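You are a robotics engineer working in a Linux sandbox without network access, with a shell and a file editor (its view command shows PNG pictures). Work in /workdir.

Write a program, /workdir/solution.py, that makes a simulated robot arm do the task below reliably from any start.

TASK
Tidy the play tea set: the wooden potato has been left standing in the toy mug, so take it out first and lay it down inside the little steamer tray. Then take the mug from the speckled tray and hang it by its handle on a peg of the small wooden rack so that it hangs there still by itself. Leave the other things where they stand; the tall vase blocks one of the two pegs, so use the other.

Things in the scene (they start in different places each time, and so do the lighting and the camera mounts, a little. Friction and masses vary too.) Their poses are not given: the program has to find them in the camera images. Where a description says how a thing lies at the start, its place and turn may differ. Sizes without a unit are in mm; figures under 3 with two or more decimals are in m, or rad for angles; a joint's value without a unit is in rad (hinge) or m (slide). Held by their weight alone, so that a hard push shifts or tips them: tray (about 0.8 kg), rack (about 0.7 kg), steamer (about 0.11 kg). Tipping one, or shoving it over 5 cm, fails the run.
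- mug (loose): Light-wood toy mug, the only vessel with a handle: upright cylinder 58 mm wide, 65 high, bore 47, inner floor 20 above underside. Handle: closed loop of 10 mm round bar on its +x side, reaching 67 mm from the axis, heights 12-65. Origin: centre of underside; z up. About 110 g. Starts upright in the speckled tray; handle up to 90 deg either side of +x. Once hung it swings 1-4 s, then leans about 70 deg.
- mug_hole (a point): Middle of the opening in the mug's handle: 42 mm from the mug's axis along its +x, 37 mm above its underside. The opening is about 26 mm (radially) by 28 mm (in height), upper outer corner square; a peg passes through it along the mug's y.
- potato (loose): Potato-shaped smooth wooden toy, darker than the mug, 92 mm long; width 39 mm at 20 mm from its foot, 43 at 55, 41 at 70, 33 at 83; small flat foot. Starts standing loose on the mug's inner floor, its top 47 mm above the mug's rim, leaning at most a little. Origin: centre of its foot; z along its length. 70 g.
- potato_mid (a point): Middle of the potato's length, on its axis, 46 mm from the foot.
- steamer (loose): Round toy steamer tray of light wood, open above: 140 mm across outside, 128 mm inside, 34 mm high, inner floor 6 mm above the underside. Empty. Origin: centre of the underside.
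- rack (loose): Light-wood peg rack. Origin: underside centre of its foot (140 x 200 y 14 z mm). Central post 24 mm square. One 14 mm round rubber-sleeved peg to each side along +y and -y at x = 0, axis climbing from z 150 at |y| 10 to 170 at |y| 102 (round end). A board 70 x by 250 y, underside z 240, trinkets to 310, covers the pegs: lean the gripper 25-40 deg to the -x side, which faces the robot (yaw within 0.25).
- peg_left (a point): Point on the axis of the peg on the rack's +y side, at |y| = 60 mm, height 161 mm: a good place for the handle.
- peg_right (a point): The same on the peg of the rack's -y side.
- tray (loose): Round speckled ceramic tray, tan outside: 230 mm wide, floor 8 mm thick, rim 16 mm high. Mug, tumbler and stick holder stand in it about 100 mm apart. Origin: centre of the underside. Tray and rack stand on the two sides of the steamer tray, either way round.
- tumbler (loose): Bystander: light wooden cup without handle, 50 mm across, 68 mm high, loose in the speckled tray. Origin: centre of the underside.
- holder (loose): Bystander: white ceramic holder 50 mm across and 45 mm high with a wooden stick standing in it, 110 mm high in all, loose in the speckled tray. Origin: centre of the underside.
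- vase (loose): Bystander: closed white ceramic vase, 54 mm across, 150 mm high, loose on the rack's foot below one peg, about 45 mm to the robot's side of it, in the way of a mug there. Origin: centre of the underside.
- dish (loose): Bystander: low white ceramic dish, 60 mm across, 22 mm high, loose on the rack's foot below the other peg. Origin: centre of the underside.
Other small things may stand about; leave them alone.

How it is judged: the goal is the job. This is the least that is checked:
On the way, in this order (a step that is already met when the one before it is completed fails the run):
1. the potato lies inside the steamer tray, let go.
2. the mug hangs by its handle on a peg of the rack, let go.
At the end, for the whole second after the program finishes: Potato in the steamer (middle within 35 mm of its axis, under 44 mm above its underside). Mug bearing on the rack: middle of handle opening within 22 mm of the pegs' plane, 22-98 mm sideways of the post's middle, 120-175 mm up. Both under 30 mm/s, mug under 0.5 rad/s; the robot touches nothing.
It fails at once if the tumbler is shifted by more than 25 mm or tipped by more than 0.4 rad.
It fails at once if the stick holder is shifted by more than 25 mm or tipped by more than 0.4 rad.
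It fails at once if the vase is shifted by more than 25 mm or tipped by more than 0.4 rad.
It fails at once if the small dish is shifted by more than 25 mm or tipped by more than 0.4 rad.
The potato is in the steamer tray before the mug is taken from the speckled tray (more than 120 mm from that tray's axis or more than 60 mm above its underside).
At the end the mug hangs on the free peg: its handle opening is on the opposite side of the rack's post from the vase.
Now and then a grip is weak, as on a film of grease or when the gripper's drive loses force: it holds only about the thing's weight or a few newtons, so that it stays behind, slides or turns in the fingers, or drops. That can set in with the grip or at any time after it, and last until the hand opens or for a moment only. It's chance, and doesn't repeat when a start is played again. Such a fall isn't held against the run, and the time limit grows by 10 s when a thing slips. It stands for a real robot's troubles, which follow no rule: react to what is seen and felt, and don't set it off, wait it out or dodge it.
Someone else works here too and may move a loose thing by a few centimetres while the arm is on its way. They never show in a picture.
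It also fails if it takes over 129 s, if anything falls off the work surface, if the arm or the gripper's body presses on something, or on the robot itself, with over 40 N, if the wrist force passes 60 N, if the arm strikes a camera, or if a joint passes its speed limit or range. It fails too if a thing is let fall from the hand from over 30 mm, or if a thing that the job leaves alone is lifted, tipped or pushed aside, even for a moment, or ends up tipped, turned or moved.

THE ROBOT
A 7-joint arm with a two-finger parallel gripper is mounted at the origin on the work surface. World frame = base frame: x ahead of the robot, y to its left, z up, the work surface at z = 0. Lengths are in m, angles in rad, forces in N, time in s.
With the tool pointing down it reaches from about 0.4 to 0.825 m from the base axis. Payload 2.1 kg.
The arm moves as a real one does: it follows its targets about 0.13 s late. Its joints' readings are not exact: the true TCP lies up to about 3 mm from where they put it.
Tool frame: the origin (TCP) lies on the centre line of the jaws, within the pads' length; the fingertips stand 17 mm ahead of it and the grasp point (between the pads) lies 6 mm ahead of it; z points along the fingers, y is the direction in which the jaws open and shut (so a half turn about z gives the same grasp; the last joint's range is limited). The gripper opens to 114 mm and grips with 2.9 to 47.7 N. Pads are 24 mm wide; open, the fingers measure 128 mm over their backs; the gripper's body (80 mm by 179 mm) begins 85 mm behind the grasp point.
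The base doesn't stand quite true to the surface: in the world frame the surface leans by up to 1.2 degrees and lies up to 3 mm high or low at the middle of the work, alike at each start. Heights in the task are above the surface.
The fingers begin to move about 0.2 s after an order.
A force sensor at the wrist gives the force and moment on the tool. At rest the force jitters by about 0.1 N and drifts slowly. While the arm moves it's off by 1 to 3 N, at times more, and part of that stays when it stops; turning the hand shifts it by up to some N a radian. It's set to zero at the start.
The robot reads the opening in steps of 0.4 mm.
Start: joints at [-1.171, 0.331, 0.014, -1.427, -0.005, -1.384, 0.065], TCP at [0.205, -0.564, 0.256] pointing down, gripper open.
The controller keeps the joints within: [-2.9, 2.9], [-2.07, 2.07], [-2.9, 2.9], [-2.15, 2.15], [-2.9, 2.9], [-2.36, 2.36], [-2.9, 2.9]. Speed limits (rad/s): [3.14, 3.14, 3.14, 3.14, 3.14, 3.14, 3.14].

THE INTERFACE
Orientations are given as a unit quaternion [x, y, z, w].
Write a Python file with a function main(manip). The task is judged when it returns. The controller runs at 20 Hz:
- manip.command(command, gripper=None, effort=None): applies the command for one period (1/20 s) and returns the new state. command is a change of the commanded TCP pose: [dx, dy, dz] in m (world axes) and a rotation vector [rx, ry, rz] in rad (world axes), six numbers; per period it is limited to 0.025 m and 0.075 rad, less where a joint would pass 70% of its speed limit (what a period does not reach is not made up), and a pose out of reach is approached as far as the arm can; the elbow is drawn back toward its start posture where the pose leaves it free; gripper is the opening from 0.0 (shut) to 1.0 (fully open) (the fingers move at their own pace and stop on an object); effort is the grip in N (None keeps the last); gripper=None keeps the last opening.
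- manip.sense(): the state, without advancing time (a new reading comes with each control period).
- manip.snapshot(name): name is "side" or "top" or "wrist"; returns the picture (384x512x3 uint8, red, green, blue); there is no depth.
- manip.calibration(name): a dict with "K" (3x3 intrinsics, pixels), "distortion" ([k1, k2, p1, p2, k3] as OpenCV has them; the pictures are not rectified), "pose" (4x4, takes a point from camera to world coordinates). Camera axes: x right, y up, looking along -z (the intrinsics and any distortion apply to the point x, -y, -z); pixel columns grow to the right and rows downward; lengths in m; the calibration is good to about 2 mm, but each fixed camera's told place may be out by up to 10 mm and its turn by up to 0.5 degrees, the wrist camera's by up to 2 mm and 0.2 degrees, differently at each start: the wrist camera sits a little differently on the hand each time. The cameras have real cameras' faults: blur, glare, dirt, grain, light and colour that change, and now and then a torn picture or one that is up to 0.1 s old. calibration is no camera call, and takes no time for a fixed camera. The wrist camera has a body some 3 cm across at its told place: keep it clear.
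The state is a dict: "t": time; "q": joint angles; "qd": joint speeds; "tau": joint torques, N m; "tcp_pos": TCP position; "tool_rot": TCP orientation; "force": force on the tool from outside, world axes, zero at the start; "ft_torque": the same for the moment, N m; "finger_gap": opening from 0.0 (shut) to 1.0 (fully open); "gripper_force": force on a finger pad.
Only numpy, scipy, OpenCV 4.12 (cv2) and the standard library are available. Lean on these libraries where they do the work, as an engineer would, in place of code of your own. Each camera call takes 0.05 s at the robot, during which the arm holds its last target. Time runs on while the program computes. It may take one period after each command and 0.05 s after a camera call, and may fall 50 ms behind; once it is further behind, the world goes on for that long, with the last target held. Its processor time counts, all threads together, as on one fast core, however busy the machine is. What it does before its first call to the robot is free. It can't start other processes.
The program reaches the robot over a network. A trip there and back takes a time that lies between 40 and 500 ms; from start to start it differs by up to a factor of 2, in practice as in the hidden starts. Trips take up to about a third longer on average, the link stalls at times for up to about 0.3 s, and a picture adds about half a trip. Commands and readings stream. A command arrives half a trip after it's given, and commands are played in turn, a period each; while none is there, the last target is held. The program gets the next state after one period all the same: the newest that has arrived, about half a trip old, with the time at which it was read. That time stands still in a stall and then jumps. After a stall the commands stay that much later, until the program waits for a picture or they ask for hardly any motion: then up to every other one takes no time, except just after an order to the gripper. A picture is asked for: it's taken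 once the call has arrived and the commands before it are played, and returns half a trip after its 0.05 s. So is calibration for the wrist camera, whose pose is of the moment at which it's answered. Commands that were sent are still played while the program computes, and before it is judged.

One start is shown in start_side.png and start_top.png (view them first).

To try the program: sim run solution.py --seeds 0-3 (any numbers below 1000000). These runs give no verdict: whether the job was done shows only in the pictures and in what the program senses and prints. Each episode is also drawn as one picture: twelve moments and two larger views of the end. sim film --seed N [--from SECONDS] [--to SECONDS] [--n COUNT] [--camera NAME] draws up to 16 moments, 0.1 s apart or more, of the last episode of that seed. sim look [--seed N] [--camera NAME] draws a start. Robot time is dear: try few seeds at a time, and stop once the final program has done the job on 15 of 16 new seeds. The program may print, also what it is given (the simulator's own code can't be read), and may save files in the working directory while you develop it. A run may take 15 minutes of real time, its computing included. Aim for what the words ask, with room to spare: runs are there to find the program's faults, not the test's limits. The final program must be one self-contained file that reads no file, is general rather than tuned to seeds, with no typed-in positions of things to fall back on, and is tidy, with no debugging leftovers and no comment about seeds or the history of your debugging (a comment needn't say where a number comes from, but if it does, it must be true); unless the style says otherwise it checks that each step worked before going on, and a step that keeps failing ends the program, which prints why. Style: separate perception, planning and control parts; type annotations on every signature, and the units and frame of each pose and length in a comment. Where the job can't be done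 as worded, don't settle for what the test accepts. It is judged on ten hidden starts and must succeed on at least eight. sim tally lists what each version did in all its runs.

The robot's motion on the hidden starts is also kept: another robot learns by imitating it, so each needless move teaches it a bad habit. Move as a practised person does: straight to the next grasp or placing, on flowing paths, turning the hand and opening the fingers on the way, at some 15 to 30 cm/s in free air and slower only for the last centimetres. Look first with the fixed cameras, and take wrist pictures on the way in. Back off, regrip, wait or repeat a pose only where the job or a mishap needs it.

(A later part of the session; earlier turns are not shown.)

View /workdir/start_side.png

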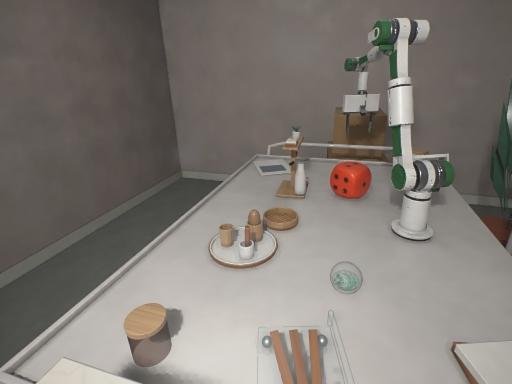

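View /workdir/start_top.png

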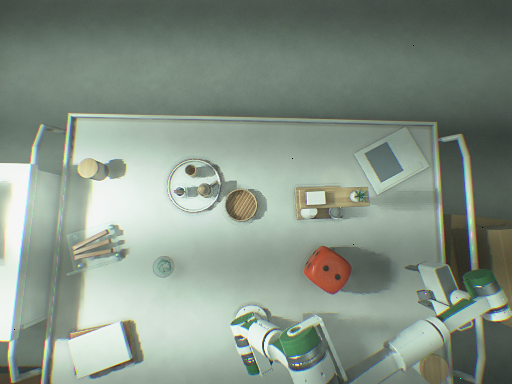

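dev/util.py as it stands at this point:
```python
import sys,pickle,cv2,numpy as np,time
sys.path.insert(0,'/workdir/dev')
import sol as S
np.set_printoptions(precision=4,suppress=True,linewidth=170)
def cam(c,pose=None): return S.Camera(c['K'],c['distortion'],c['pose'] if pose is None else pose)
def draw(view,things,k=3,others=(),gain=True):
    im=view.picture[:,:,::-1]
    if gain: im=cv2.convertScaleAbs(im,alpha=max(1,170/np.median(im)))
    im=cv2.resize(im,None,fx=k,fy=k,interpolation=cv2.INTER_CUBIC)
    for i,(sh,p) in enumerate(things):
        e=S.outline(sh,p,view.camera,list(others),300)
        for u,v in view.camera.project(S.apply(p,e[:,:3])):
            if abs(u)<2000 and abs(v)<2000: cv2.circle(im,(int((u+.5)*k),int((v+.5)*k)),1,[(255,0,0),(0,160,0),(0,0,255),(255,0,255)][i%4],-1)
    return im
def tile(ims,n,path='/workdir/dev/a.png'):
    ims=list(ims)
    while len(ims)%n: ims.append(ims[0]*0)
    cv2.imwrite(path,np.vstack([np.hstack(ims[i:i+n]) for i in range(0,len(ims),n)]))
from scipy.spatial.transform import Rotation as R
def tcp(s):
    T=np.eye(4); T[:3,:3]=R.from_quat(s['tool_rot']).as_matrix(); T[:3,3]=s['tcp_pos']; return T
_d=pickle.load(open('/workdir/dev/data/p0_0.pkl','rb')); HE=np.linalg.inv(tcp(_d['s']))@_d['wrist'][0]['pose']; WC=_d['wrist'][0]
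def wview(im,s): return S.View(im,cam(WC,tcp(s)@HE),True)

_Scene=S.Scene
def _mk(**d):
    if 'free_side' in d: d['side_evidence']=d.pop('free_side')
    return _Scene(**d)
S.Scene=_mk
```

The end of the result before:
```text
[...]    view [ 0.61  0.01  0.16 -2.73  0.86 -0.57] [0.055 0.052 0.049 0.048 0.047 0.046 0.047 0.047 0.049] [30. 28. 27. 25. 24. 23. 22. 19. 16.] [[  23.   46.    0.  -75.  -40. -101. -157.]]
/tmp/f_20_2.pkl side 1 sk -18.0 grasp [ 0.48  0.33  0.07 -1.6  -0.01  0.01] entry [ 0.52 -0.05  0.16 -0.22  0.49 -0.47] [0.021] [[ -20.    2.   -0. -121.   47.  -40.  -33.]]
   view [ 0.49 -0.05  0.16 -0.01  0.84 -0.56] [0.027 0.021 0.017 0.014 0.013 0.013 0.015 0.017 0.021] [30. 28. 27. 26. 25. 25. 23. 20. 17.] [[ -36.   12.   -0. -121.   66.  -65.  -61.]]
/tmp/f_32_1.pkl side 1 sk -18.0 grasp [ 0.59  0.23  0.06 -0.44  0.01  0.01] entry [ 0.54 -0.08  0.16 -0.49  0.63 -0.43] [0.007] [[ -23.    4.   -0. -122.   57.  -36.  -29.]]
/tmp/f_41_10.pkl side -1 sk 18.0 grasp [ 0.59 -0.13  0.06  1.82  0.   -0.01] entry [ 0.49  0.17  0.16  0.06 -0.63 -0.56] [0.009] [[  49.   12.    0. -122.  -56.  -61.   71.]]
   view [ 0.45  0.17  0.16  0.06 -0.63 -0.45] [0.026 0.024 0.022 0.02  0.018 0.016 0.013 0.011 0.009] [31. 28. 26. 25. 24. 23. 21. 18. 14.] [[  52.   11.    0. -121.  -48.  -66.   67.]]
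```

```bash
cd /workdir; sim run dev/run.py --seeds 202
```

```text
seed 202: ran (39.95 s, 3.2 s of it while the program computed)
  peaks (forces smoothed over 0.04 s; joint_speed as a share of its limit): {'wrist_N': 4.9, 'joint_speed': 0.6}
  printed:
      survey 0.09 side -0.01 steamer=[ 437. -124.]/0.00 mug=[528.  -7.]/0.67 rack=[ 463. -274.]/0.13 cpu=1.36
      survey 0.09 side 0.06 steamer=[ 437. -124.]/0.00 mug=[461.  67.]/1.22 rack=[ 432. -278.]/0.01 cpu=1.42
      survey 0.28 side -0.04 steamer=[ 437. -124.]/0.00 mug=[ 420. -289.]/-0.44 rack=[505.  97.]/0.09 cpu=1.22
        0.0 side_vase_evidence -0.35
        7.5 roundTRAY #4 s=0.68 p=[ 456 -330   -6] h=0.00
        7.5 mugFULL_MUG_BODY #4 s=0.55 p=[ 414 -287    2] h=-0.45
        7.5 potato_in_mug #4 s=0.64 p=[ 414 -287   21] h=-0.45
            lay [-5.  0. 45.] cpu=0.02
            grip 41.9 19.9 off [0.4 0.5 0.2]
       14.0 roundSTEAMER #5 s=0.67 p=[ 431 -113   -4] h=0.00
       14.0 potato_in_hand s=0.57 apart=3.0 z=[ 0.68 -0.   -0.73] cpu=0.0
            lay [-15.   0.  45.] cpu=0.02
       17.0 laid_potato #6 s=0.56 p=[ 378 -100   20] h=-0.04 z=[ 0.97 -0.25  0.05]
       19.4 loose_mug #7 s=0.61 p=[ 415 -282    2] h=-0.46
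            hang [ 26. -35.] cpu=0.02
            grip 56.7 25.0 off [-0.   0.3  0.2]
       27.3 mug_in_hand s=0.55 apart=2.2 z=[ 0.01 -0.   -1.  ] cpu=0.1
       27.3 rack #8 s=0.47 p=[503  99  -1] h=0.10
            hang [ 26. -35.] cpu=0.03
       31.3 mug_in_hand s=0.58 apart=0.6 z=[ 0.01 -0.   -1.  ] cpu=0.1
       31.3 rack #9 s=0.68 p=[504  98  -1] h=0.10
       33.6 hanging_mug #10 s=0.62 p=[489  41  92] h=2.97 z=[ 0.88 -0.17  0.44]
       33.6 hanging_mug #11 s=0.62 p=[489  41  92] h=2.96 z=[ 0.88 -0.17  0.44]
       33.6 image_shift 0.16
    The potato lies in the steamer and the mug hangs still on the free peg.
    log 44656
seed 202 drawn, picture: /workdir/pics/film_41_202.png
1 run
```

View /workdir/pics/film_41_202.png

```bash
cd /workdir; cat dev/parts/1_percep.py; cat > dev/t46.py <<'E'
from util import *
from sol import *
L=pickle.load(open('dev/data/r_44656.pkl','rb')); c=cam(L['cal']['top']); ims=[]
for n,im,s in L['pics'][:3]:
    v=View(im,c,False); centre, places = standing(*WORK_CENTRE), grid(*WORK_REACH, 0.007)
    st=search(v,TRAY,[centre],places,1,keep=4)
    fs=[fit(v,TRAY,p,ROUND_SPREAD,capture=2) for p in st]; print([(f.pose[:2,3].round(3),round(f.score,2)) for f in fs], fit(v,TRAY,standing(.468,-.333),ROUND_SPREAD,capture=2).score, likeness(v,TRAY,standing(.468,-.333),grid(.01,.01,.002),1).max(),[likeness(v,TRAY,p,HERE,1)[0].round(2) for p in st])
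    ims.append(cv2.resize(im[170:290,260:420,::-1],None,fx=4,fy=4,interpolation=cv2.INTER_CUBIC))
    ims.append(cv2.cvtColor(cv2.resize((v.edge_maps(0).max(0)[170:290,260:420]*255).astype(np.uint8),None,fx=4,fy=4),cv2.COLOR_GRAY2BGR))
tile(ims,2)
E
python3 dev/t46.py
```

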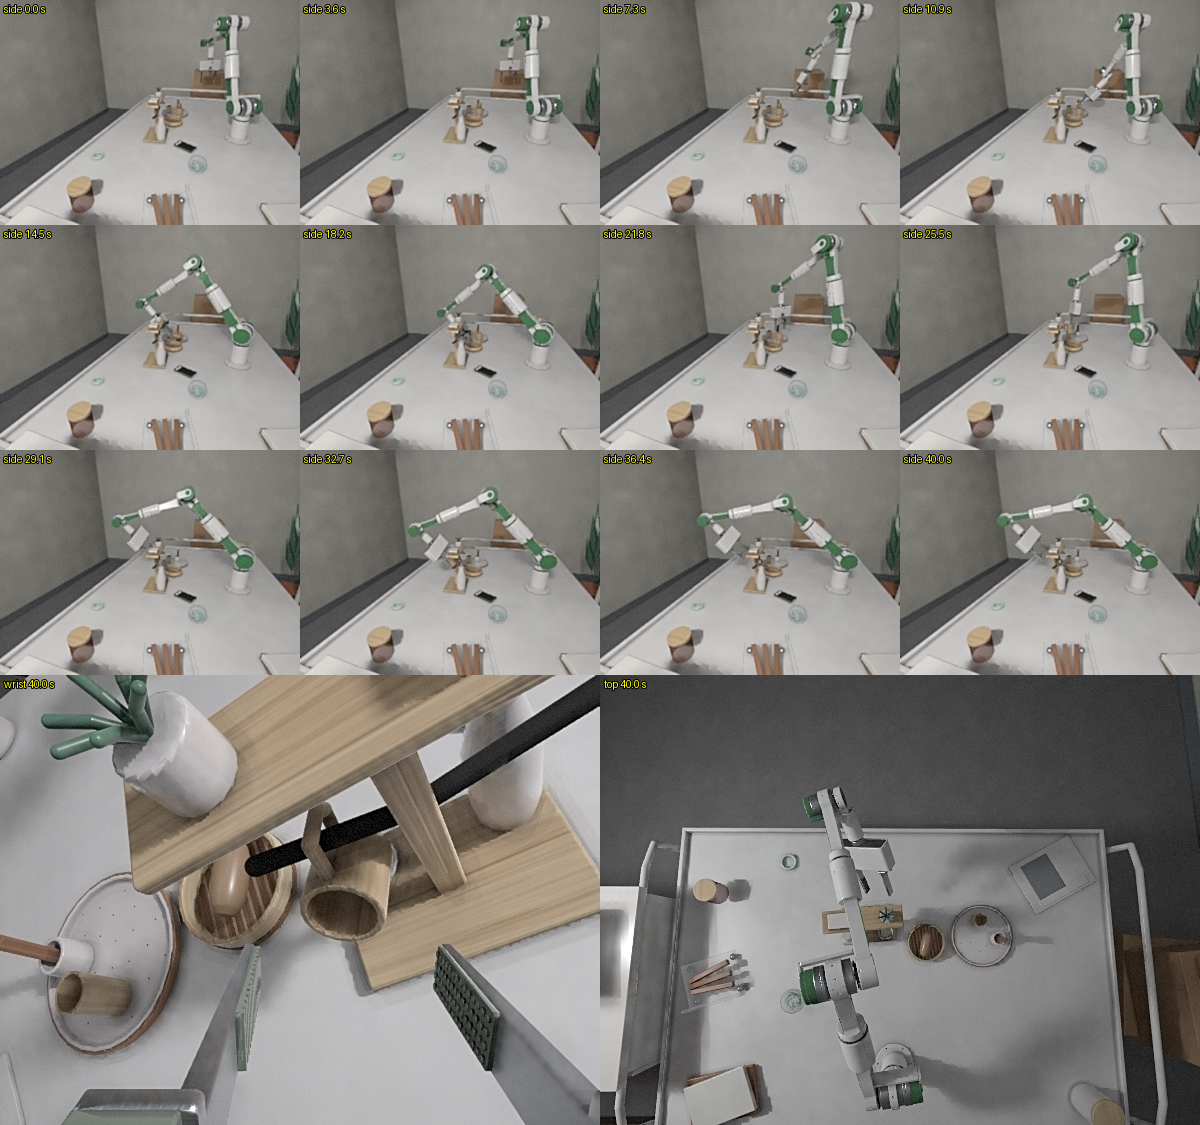

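```text


# ======================================================================================
# Perception: known shapes are searched for in pictures, then fitted to the edges there
# ======================================================================================

DIRECTIONS = 8  # edge directions that the coarse search tells apart
HERE = np.zeros((1, 3))  # no offset


@dataclass
class Camera:
    """A calibrated camera."""
    matrix: Array      # 3x3 intrinsics, pixels
    distortion: Array  # as OpenCV has them
    pose: Array        # camera to world; the camera looks along its -z, y up

    def project(self, points: Array) -> Array:
        """Places in the rectified picture (..., 2; pixels) of world points (..., 3; m)."""
        to_pixels = self.matrix @ np.diag([1.0, -1.0, -1.0]) @ inverse(self.pose)[:3]
        h = points @ to_pixels[:, :3].T + to_pixels[:, 3]
        return h[..., :2] / np.maximum(h[..., 2:], 1e-3)

    def at_height(self, pixels: Array, z: float) -> Array:
        """World points (n, 3; m) at height z that show at these places of the rectified picture."""
        rays = np.column_stack([pixels, np.ones(len(pixels))]) @ np.linalg.inv(self.matrix).T
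        rays = rays * [1, -1, -1] @ self.pose[:3, :3].T
        return self.pose[:3, 3] + rays * (z - self.pose[2, 3]) / rays[:, 2:]


class View:
    """A rectified picture, as the maps that searching and fitting read."""

    def __init__(self, picture: Array, camera: Camera, despeckle: bool) -> None:
        self.camera = camera
        if despeckle:
            picture = cv2.medianBlur(picture, 3)
        self.picture = cv2.undistort(picture, camera.matrix, camera.distortion)
        rgb = cv2.GaussianBlur(self.picture.astype(np.float32), (0, 0), 0.7) + 6.0
        red, green, blue = cv2.split(rgb)
        total = red + green + blue
        # Wood is orange, whereas most of any picture is grey under the light of the day.
        warmth = (red - blue) / total
        yellow = (green - blue) / total
        grey = warmth < np.percentile(warmth[::4, ::4], 40)
        warmth = np.minimum(warmth - np.median(warmth[grey]), 4 * (yellow - np.median(yellow[grey])))
        self.wood = np.clip((warmth - 0.025) / 0.045, 0, 1)
        self.colourful = (np.ptp(rgb, axis=2) > 0.2 * total) & (yellow < 0.25 * (red - blue) / total)
        self.shades = cv2.merge([np.log(total), 2.5 * np.clip(warmth, -0.05, 0.2)])
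        self.dx = cv2.Sobel(self.shades, cv2.CV_32F, 1, 0, scale=1 / 8)
        self.dy = cv2.Sobel(self.shades, cv2.CV_32F, 0, 1, scale=1 / 8)
        grain = float(np.median((self.dx[::3, ::3] ** 2 + self.dy[::3, ::3] ** 2).sum(axis=2)))
        self.faint = 0.03 ** 2 + 6 * grain  # squared gradient of an edge that counts half
        self._edge_maps: dict[int, Array] = {}

    def edge_maps(self, slack: int) -> Array:
        """Per direction, how clear an edge (0..1) lies within `slack` pixels of each pixel."""
        if slack not in self._edge_maps:
            xx, yy, xy = (np.add(*cv2.split(product)) for product in
                          (self.dx * self.dx, self.dy * self.dy, self.dx * self.dy))
            clarity = 1 / (xx + yy + self.faint)
            disc = cv2.getStructuringElement(cv2.MORPH_ELLIPSE, (2 * slack + 1,) * 2)
            maps = []
            for angle in np.arange(DIRECTIONS) * 2 * np.pi / DIRECTIONS:
                across = ((xx - yy) * float(np.cos(angle)) + 2 * xy * float(np.sin(angle))) * clarity
                near = cv2.dilate(np.maximum(across, 0) ** 2, disc)
                maps.append(cv2.blur(near, (slack // 2 * 2 + 1,) * 2))
            self._edge_maps[slack] = np.array(maps)
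        return self._edge_maps[slack]

    @cached_property
    def calm(self) -> Array:
        """How free of edges (0..1) each pixel's neighbourhood is."""
        return np.clip(1.15 - 2.5 * cv2.blur(self.edge_maps(0).max(axis=0), (5, 5)), 0, 1)

    def keep_new_wood(self, earlier: View) -> View:
        """Forget the wood that an earlier picture from the same camera showed already."""
        self.wood = np.maximum(self.wood - cv2.dilate(earlier.wood, np.ones((3, 3), np.uint8)), 0)
        return self

    def contains(self, pixels: Array, border: float = 3.0) -> Array:
        """Which places (..., 2) lie at least `border` inside the picture (all pixels)."""
        height, width = self.wood.shape
        u, v = pixels[..., 0], pixels[..., 1]
        return (u > border) & (u < width - 1 - border) & (v > border) & (v < height - 1 - border)

    def index(self, pixels: Array) -> tuple[Array, Array]:
        """Rows and columns of the nearest pixels."""
        height, width = self.wood.shape
        return (np.clip(pixels[..., 1] + 0.5, 0, height - 1).astype(int),
                np.clip(pixels[..., 0] + 0.5, 0, width - 1).astype(int))


def in_sight(points: Array, eye: Array, things: Iterable[Placed]) -> Array:
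    """Which world points no thing hides from the world point `eye`."""
    rays = eye - points
    length = np.linalg.norm(rays, axis=1, keepdims=True)
    steps = np.r_[np.arange(0.002, 0.03, 0.003), np.arange(0.03, min(length.max(initial=0), 0.34), 0.007)]
    samples = points[:, None] + (rays / length)[:, None] * np.minimum(steps, length)[..., None]
    clear = np.ones(len(points), bool)
    for shape, pose in things:
        local = apply(inverse(pose), samples[clear]).astype(np.float32)
        clear[clear] = shape.distance(local, 0.001).min(axis=1, initial=1.0) > -0.0004
    return clear


def thinned(rows: Array, count: int) -> Array:
    """At most `count` of the rows, evenly picked."""
    return rows[np.linspace(0, len(rows) - 1, min(count, len(rows))).astype(int)]


def outline(shape: Shape, pose: Array, camera: Camera, others: Sequence[Placed], count: int) -> Array:
    """Edges of a shape that a camera sees: points and tangents in the shape's frame."""
    eye = camera.pose[:3, 3]
    local_eye = apply(inverse(pose), eye)
    # A curved face ends, for the camera, where it turns from facing it to facing away.
    facing = np.sum((local_eye - shape.skin[..., :3]) * shape.skin[..., 3:], axis=2)
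    turning = facing[:, 0] * facing[:, 1] < 0
    share = np.abs(facing[turning, ::-1])
    rim = np.einsum("nk,nkd->nd", share / share.sum(axis=1, keepdims=True), shape.skin[turning])
    rim[:, 3:] = unit(np.cross(rim[:, 3:], local_eye - rim[:, :3]))
    edges = np.vstack([rim, shape.creases])
    # One point per little square of the picture, so that every stretch of edge weighs alike.
    pixels = camera.project(apply(pose, edges[:, :3]))
    near = np.all(np.abs(pixels - camera.matrix[:2, 2]) < 1.5 * camera.matrix[:2, 2], axis=1)
    edges, pixels = edges[near], pixels[near]
    if not len(edges):
        return edges
    cell = np.clip(np.ptp(pixels, axis=0).max() / 40, 1.0, 4.0)
    edges = edges[np.sort(np.unique(pixels // cell @ [1, 4096], return_index=True)[1])]
    edges = thinned(edges, 2 * count)
    return thinned(edges[in_sight(apply(pose, edges[:, :3]), eye, [(shape, pose), *others])], count)


def wood_spots(shape: Shape, pose: Array, eye: Array, others: Sequence[Placed], count: int) -> Array:
    """Points in the shape's frame that should look like wood from `eye`."""
    sight = unit(apply(inverse(pose), eye) - shape.wood[:, :3])
    facing = np.sum(sight * shape.wood[:, 3:], axis=1) > (0.7 if shape.plain else 0.3)
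    spots = thinned(shape.wood[facing, :3], 2 * count)
    if len(spots):
        spots = spots[in_sight(apply(pose, spots), eye, [(shape, pose), *others])]
    return thinned(spots, count)


def likeness(view: View, shape: Shape, pose: Array, offsets: Array, slack: int,
             others: Sequence[Placed] = (), count: int = 80) -> Array:
    """How well (0..1) a picture shows a shape at `pose` moved by each of `offsets` (world, m)."""
    camera = view.camera
    eye = camera.pose[:3, 3]
    edges = outline(shape, pose, camera, others, count)
    if len(edges) < 8:
        return np.zeros(len(offsets))
    points = apply(pose, edges[:, :3])
    along = camera.project(apply(pose, edges[:, :3] + 0.001 * edges[:, 3:])) - camera.project(points)
    direction = np.round(np.arctan2(along[:, 0], -along[:, 1]) / np.pi * DIRECTIONS).astype(int)

    def mean_over(sample: Callable[[Array, Array], Array], world: Array) -> Array:
        pixels = camera.project(world + offsets[:, None])
        seen = view.contains(pixels)
        total = np.sum(sample(*view.index(pixels)) * seen, axis=1)
        return total / np.maximum(seen.sum(axis=1), 0.5 * len(world))

    maps = view.edge_maps(slack)
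    score = mean_over(lambda row, col: maps[direction % DIRECTIONS, row, col], points)
    spots = wood_spots(shape, pose, eye, others, count // 2)
    if len(spots):
        wood = view.wood * view.calm if shape.plain else view.wood
        score *= 0.25 + 0.75 * mean_over(lambda row, col: wood[row, col], apply(pose, spots))
    return score


def grid(reach_x: float, reach_y: float, step: float) -> Array:
    """World offsets (m) along the work surface that fill an ellipse with these half axes."""
    x, y = np.meshgrid(*(np.arange(-round(r / step), round(r / step) + 1) * step
                         for r in (reach_x, reach_y)))
    keep = (x / reach_x) ** 2 + (y / reach_y) ** 2 <= 1.1
    return np.column_stack([x[keep], y[keep], SURFACE[1] * x[keep] + SURFACE[2] * y[keep]])


def search(view: View, shape: Shape, poses: Sequence[Array], offsets: Array, slack: int,
           others: Sequence[Placed] = (), keep: int = 1, tile: float = 0.25) -> list[Array]:
    """The `keep` likeliest among world `poses`, each tried at every one of `offsets` (world, m)."""
    if not len(offsets):
        return []
    # A thing's outline changes with the line of sight, so it is worked out anew for each `tile` (rad).
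    distance = np.linalg.norm(view.camera.pose[:3, 3] - poses[0][:3, 3])
    tiles = np.round(offsets / (tile * distance)) @ [1, 100, 10000]
    found = []
    for number in np.unique(tiles):
        group = offsets[tiles == number]
        middle = group.mean(axis=0)
        for pose in poses:
            scores = likeness(view, shape, shift(*middle) @ pose, group - middle, slack, others)
            best = int(np.argmax(scores))
            found.append((scores[best], shift(*group[best]) @ pose))
    return [pose for _, pose in sorted(found, key=lambda item: -item[0])[:keep]]


SURE, FAINT = 0.45, 0.3  # scores above which a find is trusted, and below which it is refused


@dataclass
class Sighting:
    """A thing as found in a picture."""
    pose: Array   # in the world
    score: float  # likeness of the picture to the shape at that pose, 0..1


def best_of(sightings: Iterable[Sighting]) -> Sighting:
    """The sighting with the highest score; one with score zero if there are none."""
    return max(sightings, key=lambda sighting: sighting.score, default=Sighting(np.eye(4), 0.0))


def fit(view: View, shape: Shape, start: Array, spread: Sequence[float],
        others: Sequence[Placed] = (), capture: float = 6.0, about: Array = np.eye(4)) -> Sighting:
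    """Move a shape from `start` until its edges lie on the picture's edges.

    `spread` is how far the pose may be out: along (m) and about (rad) the axes of `about`,
    a pose in the shape's frame. Edges are sought within `capture` pixels.
    """
    camera, scale, count = view.camera, np.array(spread), 220
    before, after = start @ about, inverse(about)

    def pose_at(x: Array) -> Array:
        return before @ shift(*(x[:3] * scale[:3])) @ turn(x[3:] * scale[3:]) @ after

    x = np.zeros(6)
    for widths in (np.geomspace(capture, 1.5, 6), np.geomspace(2.0, 0.9, 6)):
        pose = pose_at(x)
        edges = outline(shape, pose, camera, others, count)
        edges = edges[view.contains(camera.project(apply(pose, edges[:, :3])))]
        if len(edges) < 12:
            return Sighting(start, 0.0)
        pixels = camera.project(apply(pose, edges[:, :3]))
        along = unit(camera.project(apply(pose, edges[:, :3] + 0.001 * edges[:, 3:])) - pixels)
        normal = np.column_stack([-along[:, 1], along[:, 0]])
        jacobian = np.column_stack([
            np.sum((camera.project(apply(pose_at(x + d), edges[:, :3])) - pixels) * normal, axis=1)
            for d in 0.01 * np.eye(6)]) / 0.01
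        # Edge strength along each point's normal, smoothed a little along the edge.
        reach = np.arange(-2.5 * widths[0] - 1, 2.5 * widths[0] + 1.01, 0.5)
        line = pixels[:, None] + normal[:, None] * reach[:, None]
        shades = sum(cv2.remap(view.shades, (line + side * along[:, None]).astype(np.float32), None,
                               cv2.INTER_LINEAR, borderMode=cv2.BORDER_REPLICATE)
                     for side in (-1, 0, 1)) / 3
        power = np.sum(np.gradient(shades, 0.5, axis=1) ** 2, axis=2)
        crest = power / (np.maximum(cv2.dilate(power, np.ones((1, 7), np.uint8)), 1e-9))
        strength = power / (power + view.faint) * crest ** 3
        x0 = x.copy()
        for width in np.repeat(widths, 2):
            expected = jacobian @ (x - x0)
            pull = strength * np.exp(-0.5 * ((reach - expected[:, None]) / width) ** 2)
            mass = pull.sum(axis=1) + 1e-9
            weight = mass / (mass + 0.7) * 0.3 / width
            weighted = jacobian.T * weight
            x = np.linalg.solve(weighted @ jacobian + np.eye(6),
                                weighted @ (pull @ reach / mass + jacobian @ x0))
    pose = pose_at(x)
    return Sighting(pose, float(likeness(view, shape, pose, HERE, 1, others, count)[0]))


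def best_fit(view: View, shape: Shape, starts: Iterable[Array], spread: Sequence[float],
             others: Sequence[Placed] = (), capture: float = 6.0, about: Array = np.eye(4)) -> Sighting:
    """The best `fit` from any of some world poses."""
    return best_of(fit(view, shape, start, spread, others, capture, about) for start in starts)


# How far a thing that stands on a known level may be from a coarse find (m and rad, own axes).
ROUND_SPREAD = (0.01, 0.01, 0.0005, 0, 0, 0)
TURNED_SPREAD = (0.01, 0.01, 0.0005, 0, 0, 0.2)
[(array([0.547, 0.076]), 0.28), (array([ 0.47 , -0.332]), 0.27), (array([ 0.417, -0.17 ]), 0.24), (array([0.541, 0.147]), 0.19)] 0.2653460594915575 0.28210318088531494 [np.float64(0.29), np.float64(0.25), np.float64(0.22), np.float64(0.16)]
[(array([0.548, 0.078]), 0.27), (array([ 0.47 , -0.333]), 0.26), (array([ 0.429, -0.176]), 0.21), (array([0.542, 0.15 ]), 0.19)] 0.2260307470957438 0.27491202354431155 [np.float64(0.3), np.float64(0.26), np.float64(0.21), np.float64(0.15)]
[(array([ 0.469, -0.332]), 0.28), (array([0.546, 0.078]), 0.25), (array([ 0.436, -0.181]), 0.18), (array([0.542, 0.147]), 0.19)] 0.2736431328026024 0.2837230682373047 [np.float64(0.26), np.float64(0.28), np.float64(0.21), np.float64(0.15)]
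```

View /workdir/dev/a.png

```bash
cd /workdir; ls dev/data | sed 's/[0-9]\+/N/g' | sort | uniq -c; ls dev/*.py; grep -l survey dev/*.py
```

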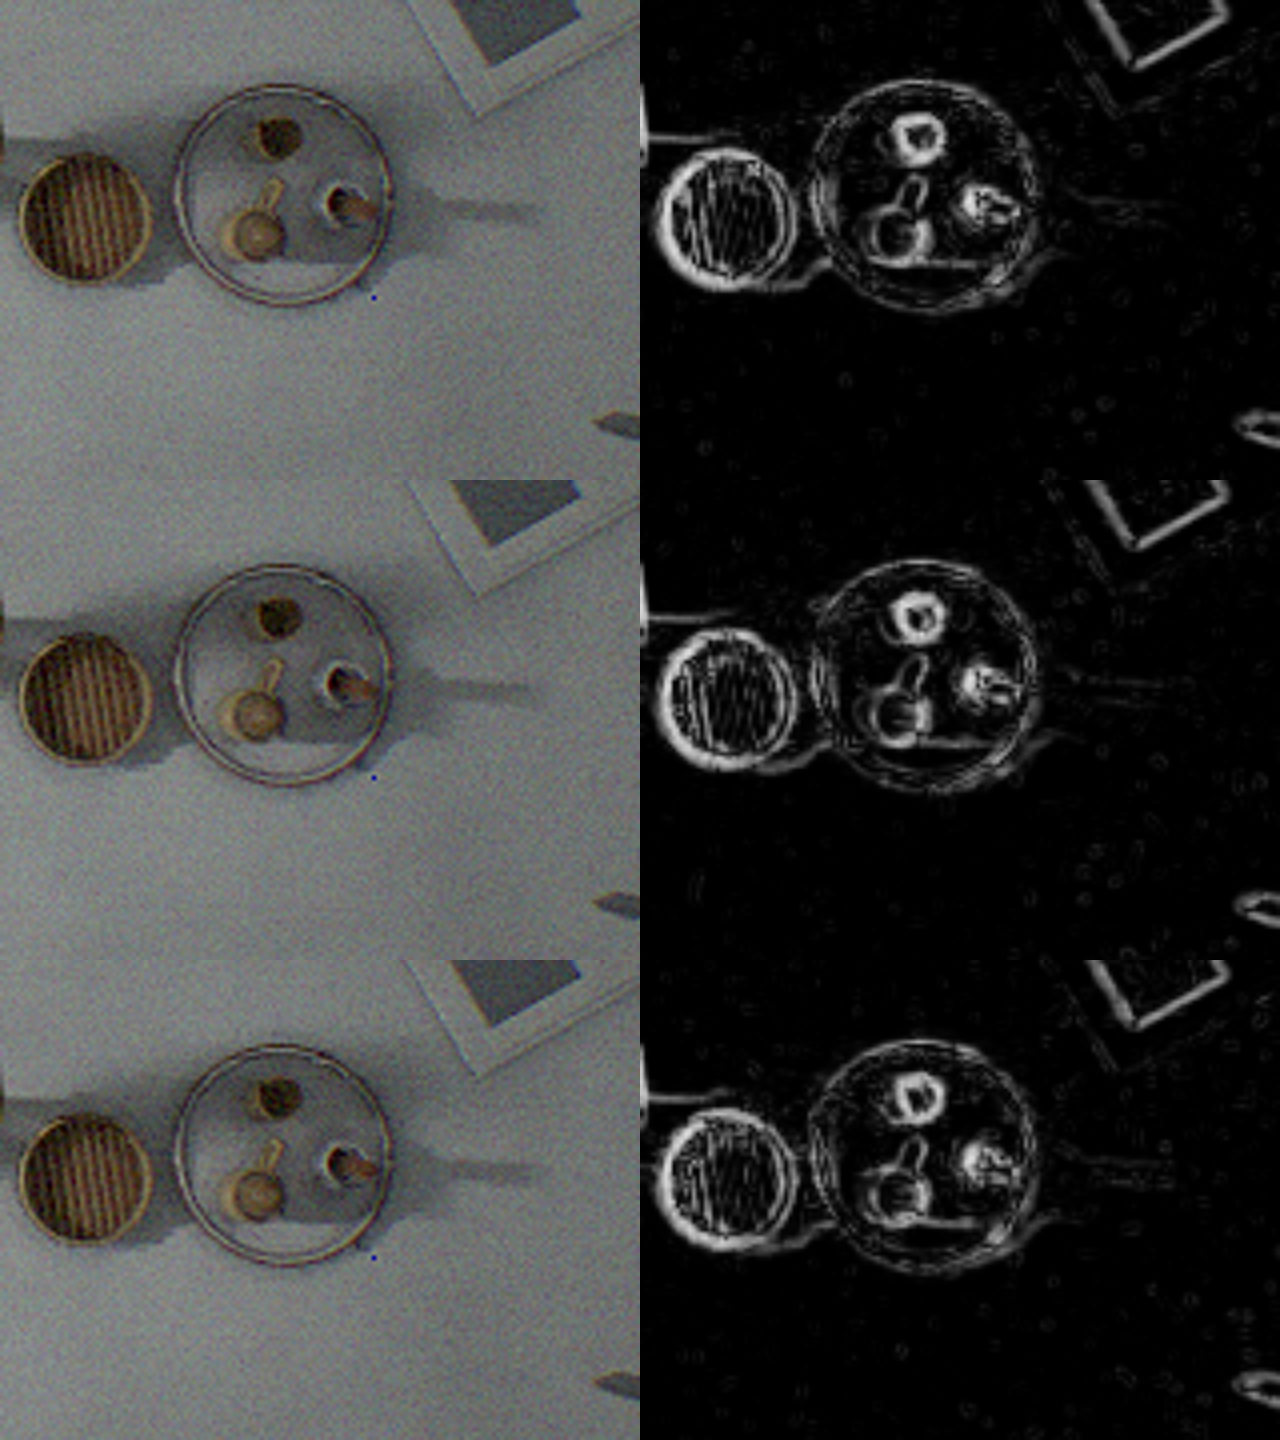

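```text
      1 pN.pkl
      4 pN_N.pkl
     22 r_N.pkl
      1 sN.pkl
      1 scenes.pkl
      1 scenesN.pkl
dev/ed.py
dev/harness.py
dev/kin.py
dev/probe0.py
dev/probe1.py
dev/probe2.py
dev/probe_s.py
dev/run.py
dev/show.py
dev/sol.py
dev/t10.py
dev/t11.py
dev/t12.py
dev/t13.py
dev/t14.py
dev/t15.py
dev/t16.py
dev/t17.py
dev/t2.py
dev/t20.py
dev/t21.py
dev/t22.py
dev/t23.py
dev/t24.py
dev/t25.py
dev/t26.py
dev/t27.py
dev/t28.py
dev/t29.py
dev/t3.py
dev/t30.py
dev/t31.py
dev/t32.py
dev/t33.py
dev/t4.py
dev/t40.py
dev/t41.py
dev/t42.py
dev/t43.py
dev/t44.py
dev/t45.py
dev/t46.py
dev/t5.py
dev/t6.py
dev/t7.py
dev/t8.py
dev/t9.py
dev/t_plan.py
dev/t_reg.py
dev/t_top.py
dev/t_top2.py
dev/util.py
dev/v0.py
dev/v1.py
dev/v2.py
dev/v3.py
dev/v4.py
dev/harness.py
dev/probe2.py
dev/probe_s.py
dev/run.py
dev/sol.py
dev/t13.py
dev/t14.py
dev/t15.py
dev/t3.py
dev/t_reg.py
dev/t_top.py
dev/t_top2.py
```

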